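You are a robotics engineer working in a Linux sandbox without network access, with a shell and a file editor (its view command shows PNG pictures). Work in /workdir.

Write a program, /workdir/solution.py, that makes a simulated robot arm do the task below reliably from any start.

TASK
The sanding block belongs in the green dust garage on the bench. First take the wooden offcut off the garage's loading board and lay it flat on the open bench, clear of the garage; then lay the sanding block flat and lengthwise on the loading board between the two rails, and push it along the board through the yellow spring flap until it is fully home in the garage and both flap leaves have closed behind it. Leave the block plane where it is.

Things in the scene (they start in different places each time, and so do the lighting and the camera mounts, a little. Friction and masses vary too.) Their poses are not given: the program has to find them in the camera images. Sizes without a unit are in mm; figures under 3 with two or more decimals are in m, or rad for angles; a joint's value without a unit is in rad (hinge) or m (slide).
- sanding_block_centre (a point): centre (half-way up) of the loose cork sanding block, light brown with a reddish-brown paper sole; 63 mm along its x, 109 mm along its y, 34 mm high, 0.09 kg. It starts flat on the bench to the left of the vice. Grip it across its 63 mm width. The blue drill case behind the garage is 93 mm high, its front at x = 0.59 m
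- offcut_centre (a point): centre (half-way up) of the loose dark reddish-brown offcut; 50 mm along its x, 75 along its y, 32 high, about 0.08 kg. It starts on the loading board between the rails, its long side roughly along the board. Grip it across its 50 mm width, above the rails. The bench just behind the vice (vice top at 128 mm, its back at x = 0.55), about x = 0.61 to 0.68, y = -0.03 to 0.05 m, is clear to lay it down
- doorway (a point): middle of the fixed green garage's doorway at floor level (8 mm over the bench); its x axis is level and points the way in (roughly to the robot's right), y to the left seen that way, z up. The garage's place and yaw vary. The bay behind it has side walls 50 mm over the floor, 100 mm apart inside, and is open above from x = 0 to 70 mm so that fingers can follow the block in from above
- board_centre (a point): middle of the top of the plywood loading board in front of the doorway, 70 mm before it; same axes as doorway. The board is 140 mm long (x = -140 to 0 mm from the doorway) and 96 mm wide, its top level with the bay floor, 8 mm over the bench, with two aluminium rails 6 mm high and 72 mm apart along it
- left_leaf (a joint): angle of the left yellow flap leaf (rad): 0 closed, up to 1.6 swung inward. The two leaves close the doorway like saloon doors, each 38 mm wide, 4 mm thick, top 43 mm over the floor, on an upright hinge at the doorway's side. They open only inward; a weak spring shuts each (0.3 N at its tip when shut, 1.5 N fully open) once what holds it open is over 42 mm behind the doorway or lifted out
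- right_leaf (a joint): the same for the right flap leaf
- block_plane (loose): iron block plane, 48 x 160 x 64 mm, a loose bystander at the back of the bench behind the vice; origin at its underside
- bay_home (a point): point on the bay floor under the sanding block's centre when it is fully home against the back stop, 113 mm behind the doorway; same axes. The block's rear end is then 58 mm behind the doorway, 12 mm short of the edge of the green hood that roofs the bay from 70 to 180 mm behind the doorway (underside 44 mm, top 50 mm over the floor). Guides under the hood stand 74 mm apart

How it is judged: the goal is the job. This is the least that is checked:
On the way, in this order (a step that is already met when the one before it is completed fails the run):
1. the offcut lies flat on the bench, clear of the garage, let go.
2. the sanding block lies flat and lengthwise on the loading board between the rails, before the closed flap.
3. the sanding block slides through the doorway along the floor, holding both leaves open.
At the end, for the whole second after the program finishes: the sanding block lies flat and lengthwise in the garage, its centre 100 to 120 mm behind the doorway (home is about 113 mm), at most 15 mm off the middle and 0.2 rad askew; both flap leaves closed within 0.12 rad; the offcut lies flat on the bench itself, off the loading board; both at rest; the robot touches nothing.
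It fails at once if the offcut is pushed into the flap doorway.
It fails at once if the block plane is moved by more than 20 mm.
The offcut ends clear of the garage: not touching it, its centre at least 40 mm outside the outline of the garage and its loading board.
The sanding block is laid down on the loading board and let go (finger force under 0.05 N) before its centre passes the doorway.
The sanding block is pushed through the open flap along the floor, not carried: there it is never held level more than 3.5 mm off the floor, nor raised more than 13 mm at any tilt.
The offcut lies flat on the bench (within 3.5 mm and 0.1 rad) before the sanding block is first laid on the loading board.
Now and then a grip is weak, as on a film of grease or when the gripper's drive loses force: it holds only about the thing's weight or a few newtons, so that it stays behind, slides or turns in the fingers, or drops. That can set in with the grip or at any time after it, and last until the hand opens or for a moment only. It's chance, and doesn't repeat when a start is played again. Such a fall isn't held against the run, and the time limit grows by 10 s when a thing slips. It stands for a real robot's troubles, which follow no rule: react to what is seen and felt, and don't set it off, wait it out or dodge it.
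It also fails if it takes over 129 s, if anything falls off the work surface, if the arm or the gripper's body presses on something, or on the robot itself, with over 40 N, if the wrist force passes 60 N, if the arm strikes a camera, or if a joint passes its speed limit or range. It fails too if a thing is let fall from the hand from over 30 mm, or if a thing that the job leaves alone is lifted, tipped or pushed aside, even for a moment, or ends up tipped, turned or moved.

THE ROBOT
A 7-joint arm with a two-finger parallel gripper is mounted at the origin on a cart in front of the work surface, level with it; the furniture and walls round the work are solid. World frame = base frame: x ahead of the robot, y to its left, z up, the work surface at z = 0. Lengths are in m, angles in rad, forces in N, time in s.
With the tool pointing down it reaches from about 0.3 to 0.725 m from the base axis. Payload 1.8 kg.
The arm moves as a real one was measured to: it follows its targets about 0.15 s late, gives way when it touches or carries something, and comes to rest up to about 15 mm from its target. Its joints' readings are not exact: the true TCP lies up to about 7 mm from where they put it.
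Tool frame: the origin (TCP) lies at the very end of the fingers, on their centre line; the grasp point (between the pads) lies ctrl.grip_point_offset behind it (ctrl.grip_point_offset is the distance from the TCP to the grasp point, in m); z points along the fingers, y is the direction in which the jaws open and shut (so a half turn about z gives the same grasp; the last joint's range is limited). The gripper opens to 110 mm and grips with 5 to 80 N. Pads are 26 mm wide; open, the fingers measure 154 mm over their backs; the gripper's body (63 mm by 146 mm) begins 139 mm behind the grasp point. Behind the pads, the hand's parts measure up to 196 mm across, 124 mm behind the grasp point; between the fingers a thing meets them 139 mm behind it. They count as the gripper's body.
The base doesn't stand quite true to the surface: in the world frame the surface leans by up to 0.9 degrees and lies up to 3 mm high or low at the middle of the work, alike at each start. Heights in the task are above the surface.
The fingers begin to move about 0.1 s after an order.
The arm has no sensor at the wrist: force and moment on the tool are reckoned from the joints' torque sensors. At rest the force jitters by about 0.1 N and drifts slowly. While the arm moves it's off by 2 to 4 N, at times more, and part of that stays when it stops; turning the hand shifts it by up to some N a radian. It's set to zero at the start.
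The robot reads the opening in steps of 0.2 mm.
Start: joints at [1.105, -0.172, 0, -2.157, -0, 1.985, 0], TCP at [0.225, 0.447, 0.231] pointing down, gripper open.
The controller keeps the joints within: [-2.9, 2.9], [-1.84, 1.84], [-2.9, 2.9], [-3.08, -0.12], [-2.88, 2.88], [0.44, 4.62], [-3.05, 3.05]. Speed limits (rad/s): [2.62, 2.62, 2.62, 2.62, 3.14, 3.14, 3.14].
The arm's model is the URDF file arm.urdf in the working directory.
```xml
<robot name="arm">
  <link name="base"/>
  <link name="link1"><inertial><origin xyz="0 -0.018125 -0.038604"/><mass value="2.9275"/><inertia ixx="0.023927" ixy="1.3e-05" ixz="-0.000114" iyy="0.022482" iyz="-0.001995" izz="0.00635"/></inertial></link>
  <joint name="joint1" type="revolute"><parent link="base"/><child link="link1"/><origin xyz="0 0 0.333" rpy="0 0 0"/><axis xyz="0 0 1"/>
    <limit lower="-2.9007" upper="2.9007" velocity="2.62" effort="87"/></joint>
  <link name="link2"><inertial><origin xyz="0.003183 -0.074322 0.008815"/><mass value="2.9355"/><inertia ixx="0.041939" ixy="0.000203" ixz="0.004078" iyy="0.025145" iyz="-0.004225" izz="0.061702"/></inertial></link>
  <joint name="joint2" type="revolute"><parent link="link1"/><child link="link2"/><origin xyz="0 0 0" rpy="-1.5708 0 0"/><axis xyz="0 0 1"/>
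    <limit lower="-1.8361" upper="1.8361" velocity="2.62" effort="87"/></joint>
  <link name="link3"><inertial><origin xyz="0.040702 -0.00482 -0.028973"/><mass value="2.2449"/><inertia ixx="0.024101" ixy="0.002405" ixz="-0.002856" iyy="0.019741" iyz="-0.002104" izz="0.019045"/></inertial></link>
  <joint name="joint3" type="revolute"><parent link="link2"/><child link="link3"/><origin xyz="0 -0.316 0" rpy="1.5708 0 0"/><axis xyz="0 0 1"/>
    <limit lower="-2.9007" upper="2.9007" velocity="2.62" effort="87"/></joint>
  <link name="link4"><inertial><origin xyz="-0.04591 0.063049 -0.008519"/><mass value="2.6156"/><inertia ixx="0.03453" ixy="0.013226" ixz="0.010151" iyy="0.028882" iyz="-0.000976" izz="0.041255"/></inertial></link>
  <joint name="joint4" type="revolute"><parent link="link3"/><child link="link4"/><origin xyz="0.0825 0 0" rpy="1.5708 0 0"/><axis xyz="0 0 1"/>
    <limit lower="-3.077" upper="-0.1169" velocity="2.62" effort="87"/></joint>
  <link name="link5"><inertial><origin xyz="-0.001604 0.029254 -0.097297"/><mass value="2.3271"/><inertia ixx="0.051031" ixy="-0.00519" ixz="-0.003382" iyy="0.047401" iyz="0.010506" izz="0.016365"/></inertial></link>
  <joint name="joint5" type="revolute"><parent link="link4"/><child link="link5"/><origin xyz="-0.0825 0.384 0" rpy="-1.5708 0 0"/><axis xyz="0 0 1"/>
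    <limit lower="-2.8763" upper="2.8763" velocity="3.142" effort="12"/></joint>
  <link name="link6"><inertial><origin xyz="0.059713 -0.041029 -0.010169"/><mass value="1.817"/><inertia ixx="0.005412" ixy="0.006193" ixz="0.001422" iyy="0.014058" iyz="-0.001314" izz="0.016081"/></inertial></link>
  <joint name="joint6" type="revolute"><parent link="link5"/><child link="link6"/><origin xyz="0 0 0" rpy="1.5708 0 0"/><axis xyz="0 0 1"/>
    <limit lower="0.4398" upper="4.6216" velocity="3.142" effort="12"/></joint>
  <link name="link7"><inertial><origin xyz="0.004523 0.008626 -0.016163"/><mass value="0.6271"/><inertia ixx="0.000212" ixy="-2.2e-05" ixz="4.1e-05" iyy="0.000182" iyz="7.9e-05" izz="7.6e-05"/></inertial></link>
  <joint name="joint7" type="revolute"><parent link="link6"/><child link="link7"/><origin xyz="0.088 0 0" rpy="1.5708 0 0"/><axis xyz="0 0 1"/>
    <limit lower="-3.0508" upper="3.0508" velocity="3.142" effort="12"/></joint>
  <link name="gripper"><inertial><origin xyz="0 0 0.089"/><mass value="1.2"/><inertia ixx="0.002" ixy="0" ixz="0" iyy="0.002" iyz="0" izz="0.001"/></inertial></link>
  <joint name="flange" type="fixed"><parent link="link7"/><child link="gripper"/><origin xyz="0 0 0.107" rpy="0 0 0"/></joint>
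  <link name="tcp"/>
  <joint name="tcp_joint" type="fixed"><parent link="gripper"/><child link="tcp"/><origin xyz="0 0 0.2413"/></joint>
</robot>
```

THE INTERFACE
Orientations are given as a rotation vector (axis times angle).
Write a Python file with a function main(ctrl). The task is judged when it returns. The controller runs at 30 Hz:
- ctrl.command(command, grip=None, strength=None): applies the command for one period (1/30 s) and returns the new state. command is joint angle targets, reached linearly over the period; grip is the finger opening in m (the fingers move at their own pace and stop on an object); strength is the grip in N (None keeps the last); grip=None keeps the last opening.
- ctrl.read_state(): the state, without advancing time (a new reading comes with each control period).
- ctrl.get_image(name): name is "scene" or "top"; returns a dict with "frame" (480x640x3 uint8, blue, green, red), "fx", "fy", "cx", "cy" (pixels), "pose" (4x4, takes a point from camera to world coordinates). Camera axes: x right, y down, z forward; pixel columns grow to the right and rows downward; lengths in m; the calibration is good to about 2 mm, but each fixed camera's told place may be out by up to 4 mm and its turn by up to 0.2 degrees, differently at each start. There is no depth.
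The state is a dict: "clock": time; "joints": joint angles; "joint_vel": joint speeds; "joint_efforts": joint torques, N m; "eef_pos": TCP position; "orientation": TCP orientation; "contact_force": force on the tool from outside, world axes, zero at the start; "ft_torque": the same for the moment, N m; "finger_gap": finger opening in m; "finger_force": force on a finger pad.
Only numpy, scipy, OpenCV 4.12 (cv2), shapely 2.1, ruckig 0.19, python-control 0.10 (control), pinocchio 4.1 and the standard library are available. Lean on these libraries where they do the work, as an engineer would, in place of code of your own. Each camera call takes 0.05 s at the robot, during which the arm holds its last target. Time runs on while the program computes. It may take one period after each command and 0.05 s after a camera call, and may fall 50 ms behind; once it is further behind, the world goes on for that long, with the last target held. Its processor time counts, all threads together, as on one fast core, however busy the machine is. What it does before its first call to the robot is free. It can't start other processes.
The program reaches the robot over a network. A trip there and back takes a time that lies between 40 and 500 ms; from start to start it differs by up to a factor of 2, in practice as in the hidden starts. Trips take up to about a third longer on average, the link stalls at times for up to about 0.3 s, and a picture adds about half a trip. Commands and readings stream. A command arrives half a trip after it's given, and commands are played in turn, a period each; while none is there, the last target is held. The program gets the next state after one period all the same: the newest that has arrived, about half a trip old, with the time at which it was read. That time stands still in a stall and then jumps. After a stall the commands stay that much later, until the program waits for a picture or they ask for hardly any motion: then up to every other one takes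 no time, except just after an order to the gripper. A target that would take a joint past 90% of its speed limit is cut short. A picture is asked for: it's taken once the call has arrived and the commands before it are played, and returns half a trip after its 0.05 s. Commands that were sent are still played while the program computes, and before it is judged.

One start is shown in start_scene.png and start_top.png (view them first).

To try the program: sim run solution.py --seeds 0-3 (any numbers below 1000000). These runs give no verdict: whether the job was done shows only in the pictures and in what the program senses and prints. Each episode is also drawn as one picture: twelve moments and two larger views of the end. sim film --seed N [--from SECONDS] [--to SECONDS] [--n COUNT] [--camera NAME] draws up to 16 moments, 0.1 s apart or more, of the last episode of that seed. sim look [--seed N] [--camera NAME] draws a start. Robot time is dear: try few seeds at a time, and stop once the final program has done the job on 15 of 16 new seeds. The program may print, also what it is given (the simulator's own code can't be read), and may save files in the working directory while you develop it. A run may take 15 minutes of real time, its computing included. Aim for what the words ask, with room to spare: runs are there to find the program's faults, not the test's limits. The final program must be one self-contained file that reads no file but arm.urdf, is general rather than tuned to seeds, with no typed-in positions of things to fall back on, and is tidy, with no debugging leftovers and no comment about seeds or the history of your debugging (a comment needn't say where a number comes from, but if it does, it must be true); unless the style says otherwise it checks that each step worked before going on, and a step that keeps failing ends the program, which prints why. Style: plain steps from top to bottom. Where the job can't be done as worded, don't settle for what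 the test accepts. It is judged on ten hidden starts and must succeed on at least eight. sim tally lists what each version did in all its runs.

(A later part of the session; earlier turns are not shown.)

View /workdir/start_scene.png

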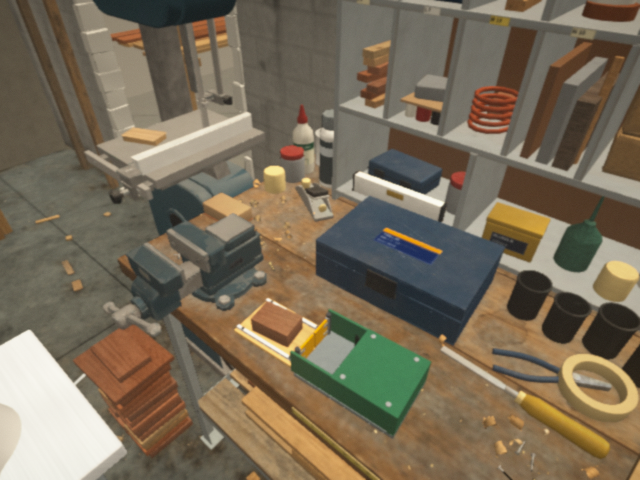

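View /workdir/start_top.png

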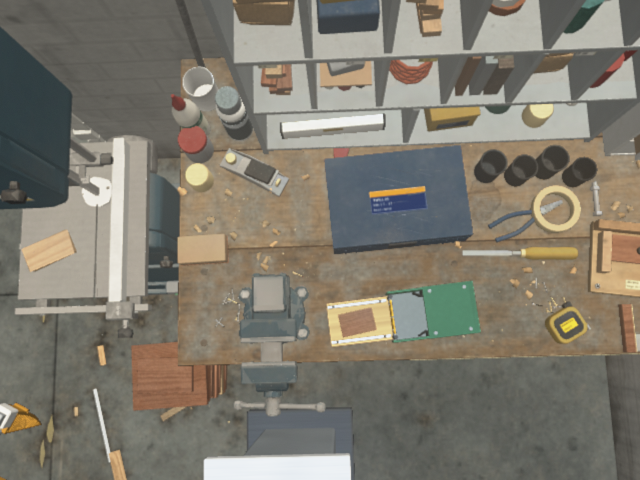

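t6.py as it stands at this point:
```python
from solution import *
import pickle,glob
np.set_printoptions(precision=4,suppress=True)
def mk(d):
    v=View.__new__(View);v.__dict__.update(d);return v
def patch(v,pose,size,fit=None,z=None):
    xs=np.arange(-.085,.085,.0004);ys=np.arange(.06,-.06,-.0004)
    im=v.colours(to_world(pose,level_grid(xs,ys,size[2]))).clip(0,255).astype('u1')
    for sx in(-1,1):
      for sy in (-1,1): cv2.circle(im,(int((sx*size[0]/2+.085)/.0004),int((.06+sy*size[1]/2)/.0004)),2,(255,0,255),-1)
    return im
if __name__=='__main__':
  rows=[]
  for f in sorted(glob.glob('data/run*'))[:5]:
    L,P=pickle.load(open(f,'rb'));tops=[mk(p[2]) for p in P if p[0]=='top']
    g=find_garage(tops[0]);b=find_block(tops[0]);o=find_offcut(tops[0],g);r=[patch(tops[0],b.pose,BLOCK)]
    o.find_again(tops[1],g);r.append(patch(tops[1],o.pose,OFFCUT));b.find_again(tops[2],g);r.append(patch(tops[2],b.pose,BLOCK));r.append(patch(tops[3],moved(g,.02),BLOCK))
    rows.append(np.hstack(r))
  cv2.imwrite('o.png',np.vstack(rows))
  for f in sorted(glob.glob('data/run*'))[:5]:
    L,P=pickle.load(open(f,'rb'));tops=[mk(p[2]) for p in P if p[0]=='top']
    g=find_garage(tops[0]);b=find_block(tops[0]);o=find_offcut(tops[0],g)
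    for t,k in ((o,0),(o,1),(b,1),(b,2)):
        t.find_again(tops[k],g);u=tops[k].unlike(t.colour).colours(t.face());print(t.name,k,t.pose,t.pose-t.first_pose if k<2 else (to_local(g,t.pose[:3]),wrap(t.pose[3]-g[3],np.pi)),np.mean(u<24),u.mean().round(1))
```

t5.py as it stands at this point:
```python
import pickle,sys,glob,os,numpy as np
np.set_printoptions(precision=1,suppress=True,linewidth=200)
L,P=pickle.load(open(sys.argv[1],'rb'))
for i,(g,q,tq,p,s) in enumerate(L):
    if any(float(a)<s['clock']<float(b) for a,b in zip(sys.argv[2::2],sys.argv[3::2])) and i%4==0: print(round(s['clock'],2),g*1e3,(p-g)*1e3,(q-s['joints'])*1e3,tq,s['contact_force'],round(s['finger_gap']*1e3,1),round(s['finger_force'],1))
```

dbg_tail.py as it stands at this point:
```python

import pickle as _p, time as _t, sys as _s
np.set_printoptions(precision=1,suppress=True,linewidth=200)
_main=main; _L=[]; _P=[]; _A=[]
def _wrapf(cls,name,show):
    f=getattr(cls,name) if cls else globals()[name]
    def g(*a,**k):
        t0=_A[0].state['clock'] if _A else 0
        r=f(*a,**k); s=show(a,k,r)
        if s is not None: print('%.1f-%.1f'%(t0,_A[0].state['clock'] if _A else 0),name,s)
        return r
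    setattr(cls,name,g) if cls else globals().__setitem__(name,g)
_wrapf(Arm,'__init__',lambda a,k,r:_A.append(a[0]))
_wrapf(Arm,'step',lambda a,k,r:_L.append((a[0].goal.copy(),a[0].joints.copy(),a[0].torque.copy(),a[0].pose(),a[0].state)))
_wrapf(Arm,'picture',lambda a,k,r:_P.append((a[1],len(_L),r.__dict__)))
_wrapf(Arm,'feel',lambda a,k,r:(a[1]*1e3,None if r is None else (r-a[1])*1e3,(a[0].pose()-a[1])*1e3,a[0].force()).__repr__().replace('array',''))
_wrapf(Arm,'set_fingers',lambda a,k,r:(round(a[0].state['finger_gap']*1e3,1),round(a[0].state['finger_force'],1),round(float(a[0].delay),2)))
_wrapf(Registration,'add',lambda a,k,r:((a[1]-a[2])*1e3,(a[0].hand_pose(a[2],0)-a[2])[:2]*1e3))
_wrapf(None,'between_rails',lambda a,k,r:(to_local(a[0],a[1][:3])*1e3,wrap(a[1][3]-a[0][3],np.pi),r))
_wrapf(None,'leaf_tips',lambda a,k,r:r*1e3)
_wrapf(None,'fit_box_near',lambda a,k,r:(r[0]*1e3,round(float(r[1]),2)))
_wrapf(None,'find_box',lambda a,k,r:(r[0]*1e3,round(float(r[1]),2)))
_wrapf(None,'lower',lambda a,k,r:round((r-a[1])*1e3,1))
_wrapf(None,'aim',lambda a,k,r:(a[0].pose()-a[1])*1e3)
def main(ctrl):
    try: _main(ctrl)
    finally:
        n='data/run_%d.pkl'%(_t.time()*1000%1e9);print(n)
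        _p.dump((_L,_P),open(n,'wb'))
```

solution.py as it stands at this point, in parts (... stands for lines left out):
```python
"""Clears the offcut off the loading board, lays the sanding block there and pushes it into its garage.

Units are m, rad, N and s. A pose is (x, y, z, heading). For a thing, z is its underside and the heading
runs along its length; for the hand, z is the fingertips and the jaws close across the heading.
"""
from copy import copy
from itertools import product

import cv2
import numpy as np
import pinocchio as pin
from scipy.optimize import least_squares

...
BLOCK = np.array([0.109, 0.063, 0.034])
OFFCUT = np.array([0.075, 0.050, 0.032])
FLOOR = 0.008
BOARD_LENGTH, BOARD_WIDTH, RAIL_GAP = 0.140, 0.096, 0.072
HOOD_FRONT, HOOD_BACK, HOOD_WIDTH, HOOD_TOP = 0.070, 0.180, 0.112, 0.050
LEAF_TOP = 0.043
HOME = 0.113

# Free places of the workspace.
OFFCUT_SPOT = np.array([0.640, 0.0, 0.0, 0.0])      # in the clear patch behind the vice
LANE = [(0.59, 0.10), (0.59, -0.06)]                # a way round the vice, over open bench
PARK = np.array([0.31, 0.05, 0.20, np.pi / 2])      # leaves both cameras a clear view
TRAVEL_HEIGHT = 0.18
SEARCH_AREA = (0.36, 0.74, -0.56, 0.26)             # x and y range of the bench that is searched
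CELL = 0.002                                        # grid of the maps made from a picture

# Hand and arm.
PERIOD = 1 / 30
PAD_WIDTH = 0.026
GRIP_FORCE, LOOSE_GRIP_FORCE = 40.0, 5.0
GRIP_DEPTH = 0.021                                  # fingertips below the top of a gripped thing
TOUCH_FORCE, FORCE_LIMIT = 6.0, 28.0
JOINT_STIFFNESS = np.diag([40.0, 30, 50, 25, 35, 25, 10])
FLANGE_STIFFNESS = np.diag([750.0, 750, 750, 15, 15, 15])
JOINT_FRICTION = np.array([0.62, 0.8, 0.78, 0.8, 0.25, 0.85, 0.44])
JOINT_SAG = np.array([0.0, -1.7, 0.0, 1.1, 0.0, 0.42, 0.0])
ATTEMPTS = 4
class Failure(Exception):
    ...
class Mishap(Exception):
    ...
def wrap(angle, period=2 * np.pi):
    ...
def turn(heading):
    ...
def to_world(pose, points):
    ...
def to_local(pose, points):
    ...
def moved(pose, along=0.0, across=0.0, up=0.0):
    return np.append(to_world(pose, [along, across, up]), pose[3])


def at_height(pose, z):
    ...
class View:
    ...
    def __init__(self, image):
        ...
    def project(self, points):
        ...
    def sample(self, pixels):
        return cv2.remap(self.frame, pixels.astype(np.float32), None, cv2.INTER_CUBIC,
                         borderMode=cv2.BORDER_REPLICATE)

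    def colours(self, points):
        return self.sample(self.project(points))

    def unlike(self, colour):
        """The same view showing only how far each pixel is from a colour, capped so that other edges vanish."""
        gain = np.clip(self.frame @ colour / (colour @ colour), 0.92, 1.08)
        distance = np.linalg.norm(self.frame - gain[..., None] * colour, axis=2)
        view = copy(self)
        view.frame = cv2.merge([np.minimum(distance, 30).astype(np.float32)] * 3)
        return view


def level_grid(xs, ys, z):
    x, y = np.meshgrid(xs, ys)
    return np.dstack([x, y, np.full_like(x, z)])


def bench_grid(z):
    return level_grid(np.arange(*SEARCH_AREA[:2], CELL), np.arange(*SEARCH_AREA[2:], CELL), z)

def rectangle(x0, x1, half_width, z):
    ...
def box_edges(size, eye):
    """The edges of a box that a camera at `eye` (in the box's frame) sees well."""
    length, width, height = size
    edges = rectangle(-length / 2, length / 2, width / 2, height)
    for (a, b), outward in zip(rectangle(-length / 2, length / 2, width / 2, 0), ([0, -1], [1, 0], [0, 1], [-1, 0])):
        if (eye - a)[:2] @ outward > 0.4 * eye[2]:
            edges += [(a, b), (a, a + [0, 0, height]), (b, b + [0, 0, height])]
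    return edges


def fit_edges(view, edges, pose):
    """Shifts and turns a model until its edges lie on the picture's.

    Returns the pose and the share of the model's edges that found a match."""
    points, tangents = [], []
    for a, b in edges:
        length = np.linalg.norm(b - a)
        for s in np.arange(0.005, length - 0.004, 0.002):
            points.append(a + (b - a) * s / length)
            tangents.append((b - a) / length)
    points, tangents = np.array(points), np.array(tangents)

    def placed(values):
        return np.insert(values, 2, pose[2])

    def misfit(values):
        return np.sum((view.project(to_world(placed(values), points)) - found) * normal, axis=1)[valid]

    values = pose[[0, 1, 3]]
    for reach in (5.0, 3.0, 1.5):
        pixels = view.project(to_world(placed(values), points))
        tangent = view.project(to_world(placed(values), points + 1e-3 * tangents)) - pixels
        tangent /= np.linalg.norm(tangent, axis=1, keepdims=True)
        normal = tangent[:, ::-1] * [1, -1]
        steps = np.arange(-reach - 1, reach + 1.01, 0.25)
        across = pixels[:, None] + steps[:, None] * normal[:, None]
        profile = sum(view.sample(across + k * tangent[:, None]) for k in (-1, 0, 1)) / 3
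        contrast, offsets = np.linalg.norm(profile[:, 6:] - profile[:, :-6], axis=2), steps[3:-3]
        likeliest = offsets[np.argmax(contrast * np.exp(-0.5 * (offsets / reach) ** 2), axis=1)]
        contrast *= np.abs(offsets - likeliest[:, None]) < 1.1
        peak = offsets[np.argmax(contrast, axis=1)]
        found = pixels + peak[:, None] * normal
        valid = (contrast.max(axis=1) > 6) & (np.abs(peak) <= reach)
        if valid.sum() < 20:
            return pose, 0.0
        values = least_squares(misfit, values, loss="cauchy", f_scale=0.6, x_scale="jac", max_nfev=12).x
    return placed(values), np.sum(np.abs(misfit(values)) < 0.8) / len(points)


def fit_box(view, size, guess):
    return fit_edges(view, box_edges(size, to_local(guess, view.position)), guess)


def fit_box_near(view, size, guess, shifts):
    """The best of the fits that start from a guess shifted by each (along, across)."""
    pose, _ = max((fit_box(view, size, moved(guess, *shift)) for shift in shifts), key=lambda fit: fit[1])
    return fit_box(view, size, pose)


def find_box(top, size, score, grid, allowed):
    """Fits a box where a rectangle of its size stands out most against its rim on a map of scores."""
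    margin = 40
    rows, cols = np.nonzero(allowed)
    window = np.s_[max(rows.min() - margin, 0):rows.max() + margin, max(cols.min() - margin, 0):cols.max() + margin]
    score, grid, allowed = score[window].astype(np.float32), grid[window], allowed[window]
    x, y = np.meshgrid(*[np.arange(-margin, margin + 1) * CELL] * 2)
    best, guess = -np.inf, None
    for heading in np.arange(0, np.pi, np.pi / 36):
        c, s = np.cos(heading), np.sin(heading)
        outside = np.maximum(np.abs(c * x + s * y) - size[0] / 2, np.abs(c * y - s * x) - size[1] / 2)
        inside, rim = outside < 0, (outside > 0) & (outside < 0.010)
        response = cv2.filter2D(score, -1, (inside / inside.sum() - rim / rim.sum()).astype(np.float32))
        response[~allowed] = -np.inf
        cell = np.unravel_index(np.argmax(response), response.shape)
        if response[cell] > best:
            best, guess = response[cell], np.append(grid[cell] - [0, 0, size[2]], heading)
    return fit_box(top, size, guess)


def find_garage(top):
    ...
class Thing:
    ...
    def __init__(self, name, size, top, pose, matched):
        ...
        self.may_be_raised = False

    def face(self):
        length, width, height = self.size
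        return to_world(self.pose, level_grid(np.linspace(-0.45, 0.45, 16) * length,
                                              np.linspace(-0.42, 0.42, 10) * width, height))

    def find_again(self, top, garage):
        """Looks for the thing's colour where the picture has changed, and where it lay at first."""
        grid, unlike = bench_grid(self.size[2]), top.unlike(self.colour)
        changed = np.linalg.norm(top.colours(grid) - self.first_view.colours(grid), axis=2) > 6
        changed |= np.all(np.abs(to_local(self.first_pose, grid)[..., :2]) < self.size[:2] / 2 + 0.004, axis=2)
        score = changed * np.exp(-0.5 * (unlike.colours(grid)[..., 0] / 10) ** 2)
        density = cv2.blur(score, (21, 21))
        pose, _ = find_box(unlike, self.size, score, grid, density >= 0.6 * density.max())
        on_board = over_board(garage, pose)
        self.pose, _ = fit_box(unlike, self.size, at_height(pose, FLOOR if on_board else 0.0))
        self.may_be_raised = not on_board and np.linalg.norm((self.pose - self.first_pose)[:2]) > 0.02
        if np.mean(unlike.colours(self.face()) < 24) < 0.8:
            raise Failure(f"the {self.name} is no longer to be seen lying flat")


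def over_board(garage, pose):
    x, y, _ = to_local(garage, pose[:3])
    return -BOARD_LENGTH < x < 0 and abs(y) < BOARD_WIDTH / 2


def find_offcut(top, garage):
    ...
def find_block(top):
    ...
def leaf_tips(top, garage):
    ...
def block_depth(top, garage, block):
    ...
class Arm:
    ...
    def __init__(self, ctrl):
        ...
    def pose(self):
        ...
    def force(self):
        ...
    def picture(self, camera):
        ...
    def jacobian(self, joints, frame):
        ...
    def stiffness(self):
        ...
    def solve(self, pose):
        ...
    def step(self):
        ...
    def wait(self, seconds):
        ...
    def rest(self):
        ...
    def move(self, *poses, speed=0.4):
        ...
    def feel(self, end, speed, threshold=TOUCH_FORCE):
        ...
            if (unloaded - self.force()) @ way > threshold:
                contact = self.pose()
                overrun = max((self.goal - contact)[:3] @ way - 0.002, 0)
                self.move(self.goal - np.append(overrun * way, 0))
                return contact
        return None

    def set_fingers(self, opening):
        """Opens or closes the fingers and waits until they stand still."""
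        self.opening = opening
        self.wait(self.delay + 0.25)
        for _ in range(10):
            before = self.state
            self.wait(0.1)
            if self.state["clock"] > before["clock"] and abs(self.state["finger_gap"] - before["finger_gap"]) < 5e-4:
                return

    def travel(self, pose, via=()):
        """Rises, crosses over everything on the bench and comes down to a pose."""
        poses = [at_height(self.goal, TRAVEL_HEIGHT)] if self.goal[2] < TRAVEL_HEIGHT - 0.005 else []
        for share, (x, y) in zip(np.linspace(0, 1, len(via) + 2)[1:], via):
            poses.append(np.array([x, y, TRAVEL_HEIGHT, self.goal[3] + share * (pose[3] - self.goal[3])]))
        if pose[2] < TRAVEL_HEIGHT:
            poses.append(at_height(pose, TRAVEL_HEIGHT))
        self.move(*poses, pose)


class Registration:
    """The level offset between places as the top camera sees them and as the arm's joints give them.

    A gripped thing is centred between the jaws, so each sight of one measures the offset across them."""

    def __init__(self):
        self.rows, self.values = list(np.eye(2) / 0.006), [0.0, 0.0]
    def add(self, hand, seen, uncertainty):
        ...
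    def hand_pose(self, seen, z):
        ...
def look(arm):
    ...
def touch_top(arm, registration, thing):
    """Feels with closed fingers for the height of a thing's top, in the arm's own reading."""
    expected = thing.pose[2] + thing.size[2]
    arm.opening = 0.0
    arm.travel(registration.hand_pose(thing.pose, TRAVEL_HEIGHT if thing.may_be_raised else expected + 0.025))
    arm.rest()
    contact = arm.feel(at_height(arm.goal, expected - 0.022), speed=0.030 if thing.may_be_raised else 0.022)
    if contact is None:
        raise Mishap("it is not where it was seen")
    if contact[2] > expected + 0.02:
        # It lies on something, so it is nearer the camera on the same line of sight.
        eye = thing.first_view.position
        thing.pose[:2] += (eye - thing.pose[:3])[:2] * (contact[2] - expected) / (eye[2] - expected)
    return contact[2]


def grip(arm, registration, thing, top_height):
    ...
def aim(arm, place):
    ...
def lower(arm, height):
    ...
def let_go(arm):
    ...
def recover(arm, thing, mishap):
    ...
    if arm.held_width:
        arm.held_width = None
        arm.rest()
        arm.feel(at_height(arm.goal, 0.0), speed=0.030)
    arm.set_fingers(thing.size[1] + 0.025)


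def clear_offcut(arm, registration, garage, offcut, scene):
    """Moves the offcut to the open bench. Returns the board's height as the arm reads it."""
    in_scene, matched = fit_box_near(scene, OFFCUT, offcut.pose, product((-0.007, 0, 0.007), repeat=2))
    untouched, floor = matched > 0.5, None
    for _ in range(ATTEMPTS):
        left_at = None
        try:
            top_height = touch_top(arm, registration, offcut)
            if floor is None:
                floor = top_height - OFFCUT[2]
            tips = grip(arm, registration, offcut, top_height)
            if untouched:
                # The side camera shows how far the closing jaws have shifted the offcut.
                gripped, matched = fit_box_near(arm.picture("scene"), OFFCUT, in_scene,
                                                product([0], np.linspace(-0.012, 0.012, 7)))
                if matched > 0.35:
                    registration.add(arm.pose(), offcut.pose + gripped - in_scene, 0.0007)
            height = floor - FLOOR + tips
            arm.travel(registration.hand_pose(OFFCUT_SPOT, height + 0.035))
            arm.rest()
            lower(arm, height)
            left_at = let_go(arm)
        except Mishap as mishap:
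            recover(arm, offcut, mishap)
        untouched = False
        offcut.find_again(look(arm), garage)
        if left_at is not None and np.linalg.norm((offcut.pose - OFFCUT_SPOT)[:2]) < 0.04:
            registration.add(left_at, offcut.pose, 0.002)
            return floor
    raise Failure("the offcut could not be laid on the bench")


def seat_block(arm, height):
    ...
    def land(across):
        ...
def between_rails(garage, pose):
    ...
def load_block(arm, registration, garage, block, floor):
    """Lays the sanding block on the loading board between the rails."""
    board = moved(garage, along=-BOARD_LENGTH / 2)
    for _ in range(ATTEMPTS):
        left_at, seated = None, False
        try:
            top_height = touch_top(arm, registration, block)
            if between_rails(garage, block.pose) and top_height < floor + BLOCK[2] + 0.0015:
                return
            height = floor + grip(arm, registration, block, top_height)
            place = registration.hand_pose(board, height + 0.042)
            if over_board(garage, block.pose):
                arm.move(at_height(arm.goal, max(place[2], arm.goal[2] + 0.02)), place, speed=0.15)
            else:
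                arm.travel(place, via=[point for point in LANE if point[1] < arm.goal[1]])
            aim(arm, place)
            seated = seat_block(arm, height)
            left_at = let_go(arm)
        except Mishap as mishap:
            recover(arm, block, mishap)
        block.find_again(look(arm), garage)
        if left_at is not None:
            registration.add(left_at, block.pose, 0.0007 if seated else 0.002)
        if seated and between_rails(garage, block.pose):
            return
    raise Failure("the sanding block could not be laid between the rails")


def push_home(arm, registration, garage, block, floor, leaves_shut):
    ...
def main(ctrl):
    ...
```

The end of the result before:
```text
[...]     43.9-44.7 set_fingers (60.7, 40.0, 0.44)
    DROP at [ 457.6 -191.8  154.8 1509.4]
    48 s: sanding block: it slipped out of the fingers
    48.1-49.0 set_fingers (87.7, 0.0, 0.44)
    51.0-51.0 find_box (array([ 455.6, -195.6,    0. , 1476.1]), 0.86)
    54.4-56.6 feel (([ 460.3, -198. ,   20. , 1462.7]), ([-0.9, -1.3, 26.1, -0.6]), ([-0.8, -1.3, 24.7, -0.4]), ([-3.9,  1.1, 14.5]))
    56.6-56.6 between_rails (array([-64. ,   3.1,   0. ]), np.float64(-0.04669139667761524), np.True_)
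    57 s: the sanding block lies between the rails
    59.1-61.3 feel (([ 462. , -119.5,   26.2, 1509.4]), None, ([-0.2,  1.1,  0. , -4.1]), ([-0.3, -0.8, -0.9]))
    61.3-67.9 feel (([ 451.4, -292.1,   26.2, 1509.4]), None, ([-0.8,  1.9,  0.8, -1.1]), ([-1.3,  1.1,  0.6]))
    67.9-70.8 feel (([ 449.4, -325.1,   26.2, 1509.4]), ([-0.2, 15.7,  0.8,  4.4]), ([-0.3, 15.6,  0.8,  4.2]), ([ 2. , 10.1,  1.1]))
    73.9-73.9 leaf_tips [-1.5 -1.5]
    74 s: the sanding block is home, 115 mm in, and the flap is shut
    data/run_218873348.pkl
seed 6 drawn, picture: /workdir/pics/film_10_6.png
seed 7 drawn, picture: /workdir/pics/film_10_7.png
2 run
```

```bash
cd /workdir; cat > t7.py <<'E'
from t6 import *
import os
def draw(v,p,k=5):
    c=v.project(p[:3]+[0,0,.016]).astype(int)
    im=cv2.resize(v.frame.astype('u1'),None,fx=k,fy=k,interpolation=cv2.INTER_CUBIC)
    for a,b in box_edges(OFFCUT,to_local(p,v.position)):
        u=(v.project(to_world(p,np.array([a,b])))+.5)*k-.5
        cv2.line(im,tuple((u[0]*16).astype(int)),tuple((u[1]*16).astype(int)),(255,0,255),1,cv2.LINE_AA,4)
    return im[(c[1]-32)*k:(c[1]+32)*k,(c[0]-42)*k:(c[0]+42)*k]
r=[]
for f in sorted(glob.glob('data/run*'))[:8]:
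    L,P=pickle.load(open(f,'rb'));top,s0,s1=[mk(p[2]) for p in P[:3]]
    g=find_garage(top);o=find_offcut(top,g)
    a,m=fit_box_near(s0,OFFCUT,o.pose,product((-0.007, 0, 0.007), repeat=2))
    b,m2=fit_box_near(s1,OFFCUT,a,product([0], np.linspace(-0.012, 0.012, 7)))
    print(f,a-o.pose,m,to_local(a,b[:3]),b[3]-a[3],m2);r.append(np.hstack([draw(s0,a),draw(s1,b)]))
r+=[r[0]*0]*(len(r)%2)
cv2.imwrite('o.png',np.vstack([np.hstack(r[i:i+2]) for i in range(0,len(r),2)]))
E
python3 t7.py
```

View /workdir/o.png

View /workdir/pics/film_10_6.png

```text
data/run_218274193.pkl [ 0.0068 -0.0033  0.     -0.0148] 0.8047619047619048 [0.0002 0.0066 0.    ] -0.009719027107874423 0.7142857142857143
data/run_218556455.pkl [ 0.0019  0.0057  0.     -0.0397] 0.8523809523809524 [0.001  0.0027 0.    ] 0.010546054841329866 0.6047619047619047
data/run_218562423.pkl [-0.0034  0.0034  0.     -0.0206] 0.8627450980392157 [0.0007 0.0013 0.    ] -0.013395638546037869 0.8169934640522876
data/run_218563045.pkl [ 0.0027 -0.0023  0.     -0.0135] 0.9019607843137255 [0.0006 0.007  0.    ] 0.016549425008608232 0.8104575163398693
data/run_218564600.pkl [ 0.0023  0.0031  0.     -0.0241] 0.9411764705882353 [0.0007 0.004  0.    ] -0.008257506477824306 0.6928104575163399
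data/run_218851466.pkl [ 0.0064  0.0063  0.     -0.0105] 0.680952380952381 [0.0074 0.0043 0.    ] 0.016900948959295725 0.5761904761904761
data/run_218873348.pkl [ 0.004   0.0036  0.     -0.0322] 0.8571428571428571 [-0.0007  0.005   0.    ] 0.05444974638614175 0.7047619047619048
```

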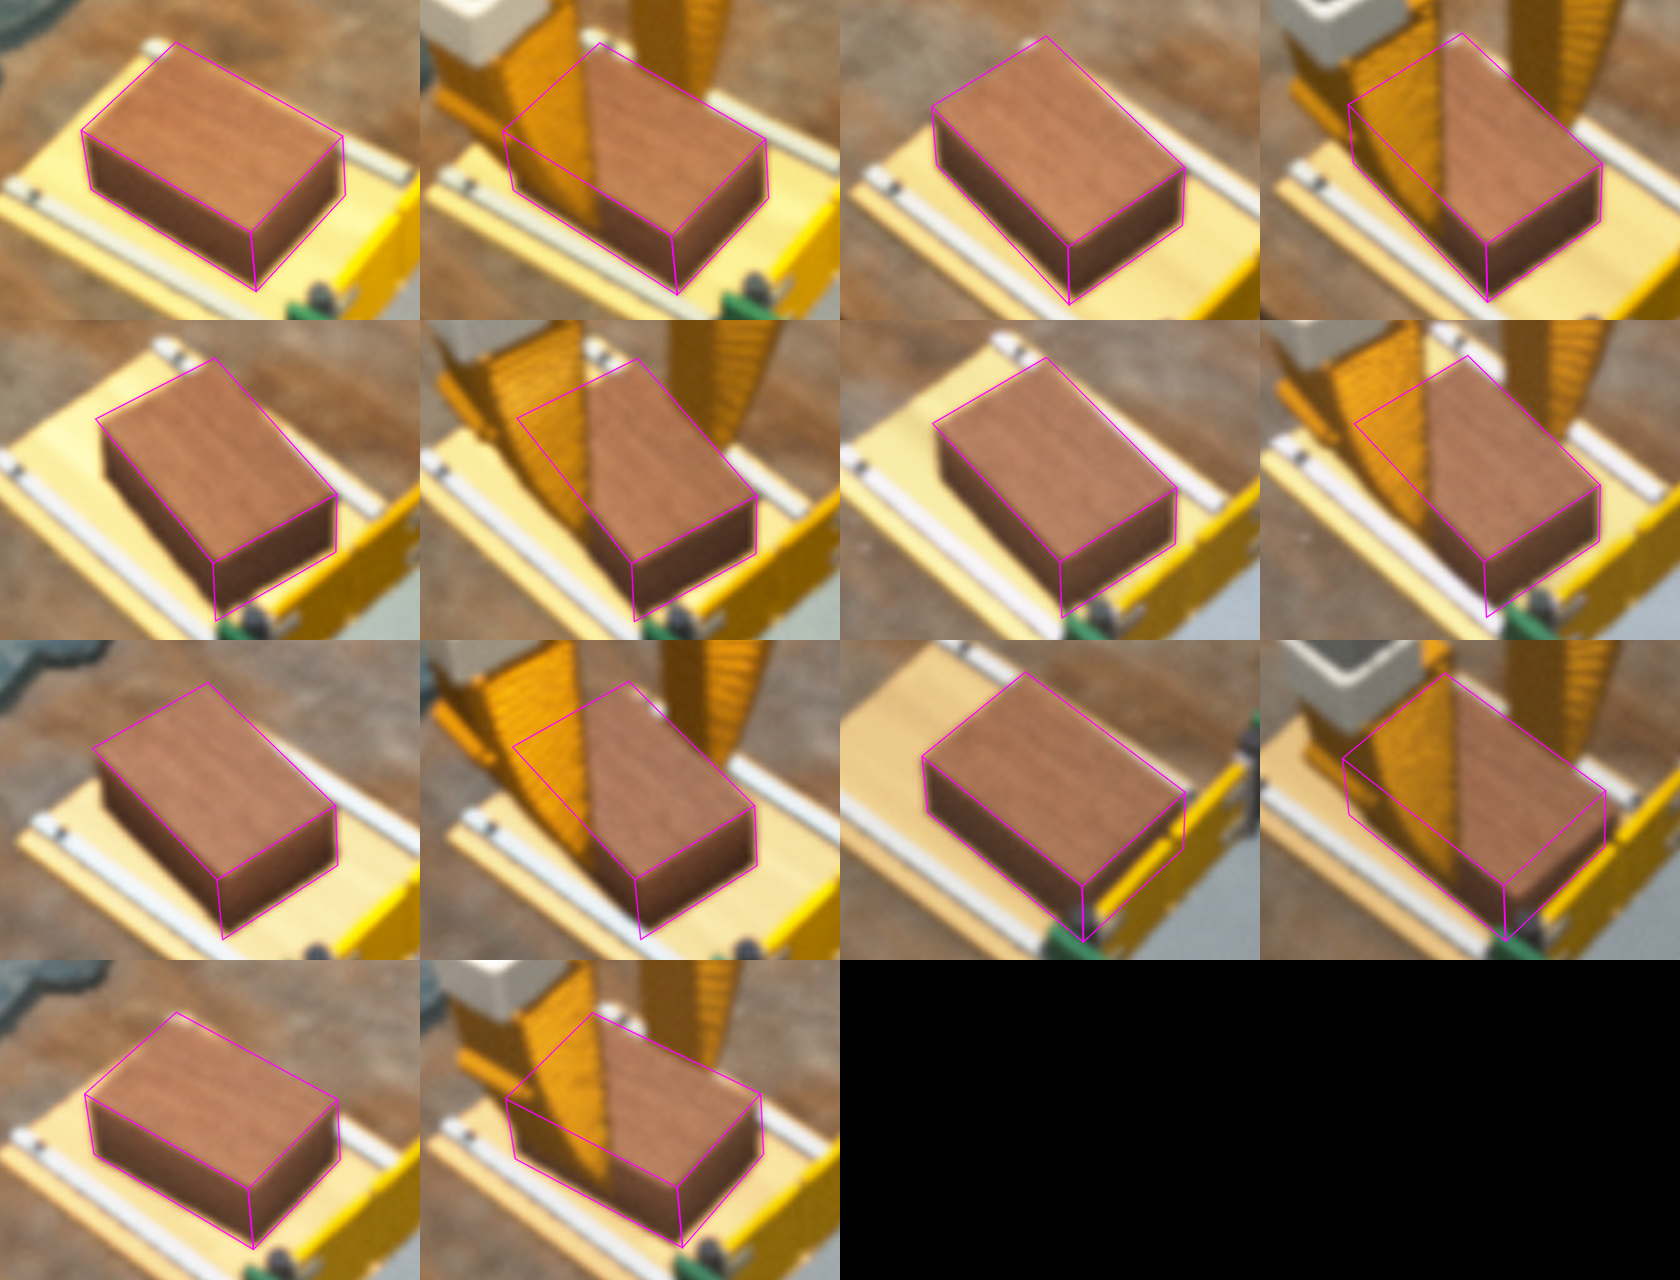

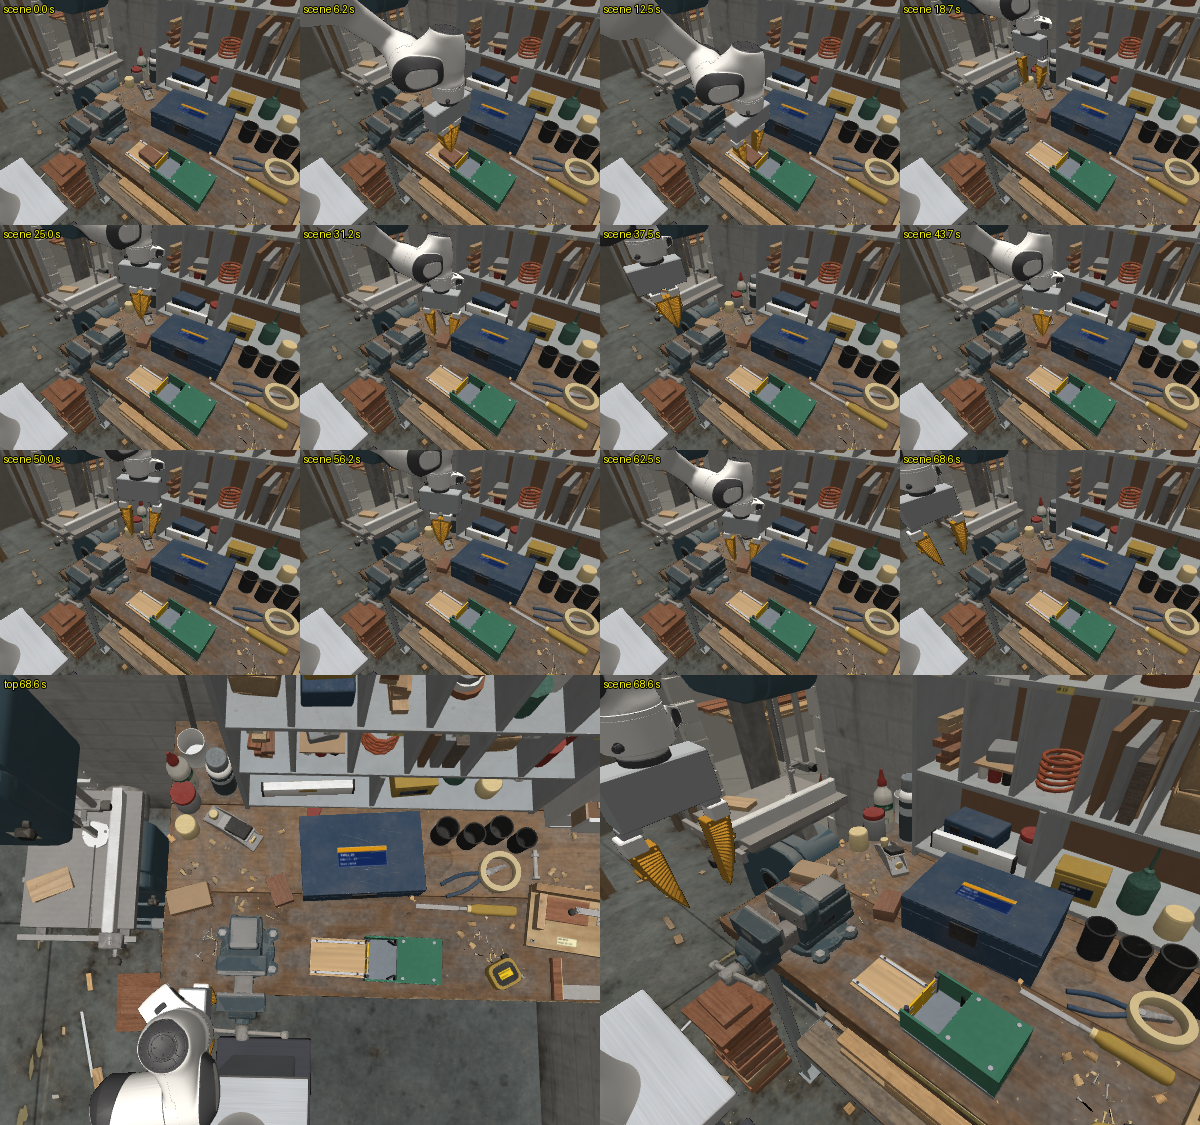

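```bash
cd /workdir; python3 t5.py data/run_218851466.pkl 11.4 12.9 | cut -c1-6,140-; python3 - <<'E'
s=open('solution.py').read()
def rep(a,b):
    global s
    assert s.count(a)==1,a
    s=s.replace(a,b)
def between(a,b,new):
    global s
    i=s.index(a);j=s.index(b,i);s=s[:i]+new+s[j:]
rep("from copy import copy\n","")
between("\n    def unlike(","\n\ndef level_grid","")
between("LANE = ","PARK =","")
rep("> 0.4 * eye[2]","> 0.25 * eye[2]")
rep('''def fit_edges(view, edges, pose):
    """Shifts and turns a model until its edges lie on the picture's.

    Returns''','''def fit_edges(view, edges, pose, free=("along", "across", "turned")):
    """Moves a model in the ways that are free until its edges lie on the picture's.

    Returns''')
rep("return np.insert(values, 2, pose[2])","return moved(pose, **dict(zip(free, values)))")
rep("values = pose[[0, 1, 3]]","values = np.zeros(len(free))")
rep("for reach in (5.0, 3.0, 1.5)","for reach in (3.5, 2.5, 1.5)")
rep('''up=0.0):
    return np.append(to_world(pose, [along, across, up]), pose[3])''','''up=0.0, turned=0.0):
    return np.append(to_world(pose, [along, across, up]), pose[3] + turned)''')
between("def fit_box(","def find_box(",'''def fit_box(view, size, guess, **offsets):
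    """The best of the fits that start from a guess moved by the offsets. Only the ways named there are free."""
    edges = box_edges(size, to_local(guess, view.position))
    starts = (moved(guess, **dict(zip(offsets, values))) for values in product(*offsets.values()))
    return max((fit_edges(view, edges, start, tuple(offsets)) for start in starts), key=lambda fit: fit[1])


''')
rep("return fit_box(top, size, guess)","return fit_box(top, size, guess, along=[0], across=[0], turned=[-0.04, 0, 0.04])")
between("    def find_again(","def over_board",'''    def unlike(self, colours):
        """How far colours are from the thing's own, allowing for a little more or less light."""
        gain = np.clip(colours @ self.colour / (self.colour @ self.colour), 0.92, 1.08)
        return np.linalg.norm(colours - gain[..., None] * self.colour, axis=-1)

    def find_again(self, top, garage):
        """Looks for the thing's colour where the picture has changed, and where it lay at first."""
        grid = bench_grid(self.size[2])
        colours = top.colours(grid)
        changed = np.linalg.norm(colours - self.first_view.colours(grid), axis=2) > 6
        changed |= np.all(np.abs(to_local(self.first_pose, grid)[..., :2]) < self.size[:2] / 2 + 0.004, axis=2)
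        score = changed * np.exp(-0.5 * (self.unlike(colours) / 10) ** 2)
        density = cv2.blur(score, (21, 21))
        self.pose, _ = find_box(top, self.size, score, grid, density >= 0.6 * density.max())
        if over_board(garage, self.pose):
            self.lies_higher(FLOOR)
        self.may_be_raised = (not over_board(garage, self.pose)
                              and np.linalg.norm((self.pose - self.first_pose)[:2]) > 0.02)
        if np.mean(self.unlike(top.colours(self.face())) < 24) < 0.8:
            raise Failure(f"the {self.name} is no longer to be seen lying flat")

    def lies_higher(self, rise):
        """Moves the pose up along the top camera's line of sight."""
        sight = self.first_view.position - to_world(self.pose, [0, 0, self.size[2]])
        self.pose = self.pose + np.append(sight * rise / sight[2], 0)


''')
between("        # It lies on something","    return contact[2]","        thing.lies_higher(contact[2] - expected)\n")
rep('''fit_box_near(scene, OFFCUT, offcut.pose, product((-0.007, 0, 0.007), repeat=2))''','''fit_box(scene, OFFCUT, offcut.pose, along=SHIFTS[::2], across=SHIFTS[::2])''')
between('''fit_box_near(arm.picture''','''                if matched > 0.35''','''fit_box(arm.picture("scene"), OFFCUT, in_scene, across=SHIFTS)\n''')
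rep("# grid of the maps made from a picture\n","# grid of the maps made from a picture\nSHIFTS = np.linspace(-0.012, 0.012, 9)              # starting points for a fit in the side camera's picture\n")
between("    def set_fingers(","class Registration",'''    def set_fingers(self, opening):
        """Opens or closes the fingers and waits until they have moved and stand still."""
        self.opening, first_gap = opening, self.state["finger_gap"]
        self.wait(self.delay + 0.2)
        for _ in range(15):
            before = self.state
            self.wait(0.13)
            gap = self.state["finger_gap"]
            still = self.state["clock"] > before["clock"] + 0.08 and abs(gap - before["finger_gap"]) < 5e-4
            if still and (abs(gap - first_gap) > 0.003 or abs(gap - opening) < 0.003):
                return

    def travel(self, pose):
        """Rises, crosses over everything on the bench and comes down to a pose."""
        poses = [at_height(end, TRAVEL_HEIGHT) for end in (self.goal, pose) if end[2] < TRAVEL_HEIGHT]
        self.move(*poses, pose)


''')
rep("arm.travel(place, via=[point for point in LANE if point[1] < arm.goal[1]])","arm.travel(place)")
rep('''def clear_offcut(''','''def clear_of_garage(garage, pose):
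    """Whether the offcut would be well away from the garage, its board and the hand working there."""
    x, y, _ = to_local(garage, pose[:3])
    return abs(y) > HOOD_WIDTH / 2 + 0.06 or x < -BOARD_LENGTH - 0.09


def clear_offcut(''')
rep('''        left_at = None
        try:
            top_height = touch_top(arm, registration, offcut)
            if floor is None:
                floor = top_height - OFFCUT[2]
            tips = grip(arm, registration, offcut, top_height)
''','''        left_at, rests_on_bench = None, False
        try:
            top_height = touch_top(arm, registration, offcut)
            if floor is None:
                floor = top_height - OFFCUT[2]
            rests_on_bench = top_height < floor - FLOOR + OFFCUT[2] + 0.002
            tips = grip(arm, registration, offcut, top_height)
            rests_on_bench = False
''')
rep('''            return floor
''','''            return floor
        if rests_on_bench and clear_of_garage(garage, offcut.pose):
            print("the offcut fell flat on the bench, clear of the garage, and can't be gripped there: it stays")
            return floor
''')
open('solution.py','w').write(s)
d=open('dbg_tail.py').read().replace("'fit_box_near'","'fit_box'")
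d='\n'.join(l for l in d.split('\n') if not l.startswith(("_wrapf(None,'find_box'",)))
open('dbg_tail.py','w').write(d)
E
cat > t8.py <<'E'
from t6 import *
import time
for f in sorted(glob.glob('data/run*')):
    L,P=pickle.load(open(f,'rb'));top,s0,s1=[mk(p[2]) for p in P[:3]];tops=[mk(p[2]) for p in P if p[0]=='top']
    t=time.process_time();g=find_garage(top);o=find_offcut(top,g);bl=find_block(top)
    a,m=fit_box(s0,OFFCUT,o.pose,along=SHIFTS[::2],across=SHIFTS[::2]);t=time.process_time()-t
    b,m2=fit_box(s1,OFFCUT,a,across=SHIFTS);h=L[P[2][1]-1][3]
    print(f,round(t,2),(a-o.pose)[:2],round(m,2),round(m2,2),'gauge',to_local(o.pose+b-a,h[:3])[1].round(4),bl.pose)
    if len(tops)>3 and '851466' not in f:
        bl.find_again(tops[-2],g);h=L[[p for p in P if p[0]=='top'][-2][1]-1]
        k=max(i for i in range(len(L)) if L[i][4]['finger_force']>30)
        print('      block',to_local(g,bl.pose[:3]),wrap(bl.pose[3]-g[3],np.pi).round(3),'gauge',to_local(bl.pose,L[k][3][:3])[:2])
E
python3 t8.py
```

```text
11.53 [-2.2 -0.9  0.6] 92.0 0.0
11.63 [-2.3 -0.9  0.6] 92.0 0.0
11.78 [-2.2 -0.8  0.8] 66.0 0.0
11.92 [-3.  -0.3  2.9] 47.9 40.0
12.03 [-2.8 -0.3  1.2] 48.5 18.3
12.2 [-3.  -0.6  1. ] 49.1 11.6
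12.22 [-2.9 -0.6  1.1] 49.1 11.6
12.47 [-2.9 -0.6  1.2] 49.1 11.6
12.58 [-2.9 -0.8  1.1] 49.1 11.6
12.68 [-2.9 -0.6  1.2] 49.1 11.6
12.86 [-2.6 -0.6  0.6] 68.9 0.0
data/run_218274193.pkl 2.36 [ 0.0069 -0.0033] 0.84 0.75 gauge -0.0061 [0.5631 0.1548 0.     1.5949]
      block [-0.0736 -0.0012  0.    ] -0.004 gauge [-0.0108 -0.0045]
data/run_218556455.pkl 2.41 [0.0023 0.0055] 0.79 0.65 gauge -0.0028 [0.6    0.1486 0.     1.5993]
      block [-0.0705 -0.0034  0.    ] 0.008 gauge [-0.0022 -0.0051]
data/run_218562423.pkl 2.41 [-0.0026  0.0031] 0.8 0.64 gauge -0.0021 [0.5165 0.1587 0.     1.2829]
      block [-0.0707  0.0001  0.    ] 0.015 gauge [-0.005  -0.0001]
data/run_218563045.pkl 2.41 [ 0.0032 -0.0023] 0.9 0.74 gauge -0.0082 [0.6241 0.1577 0.     1.5432]
      block [-0.0721  0.0001  0.    ] -0.004 gauge [-0.0059 -0.0072]
data/run_218564600.pkl 2.36 [0.0028 0.0031] 0.89 0.68 gauge -0.0048 [0.4709 0.1603 0.     1.3529]
      block [-0.0726 -0.0008  0.    ] 0.004 gauge [-0.0049 -0.0042]
data/run_218851466.pkl 2.54 [0.0064 0.0062] 0.7 0.67 gauge -0.0041 [0.5885 0.1515 0.     1.8602]
data/run_218873348.pkl 2.28 [0.0041 0.0029] 0.82 0.75 gauge -0.0044 [0.6106 0.1547 0.     1.3985]
      block [-0.0662  0.0011  0.    ] -0.054 gauge [ 0.3631 -0.126 ]
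```

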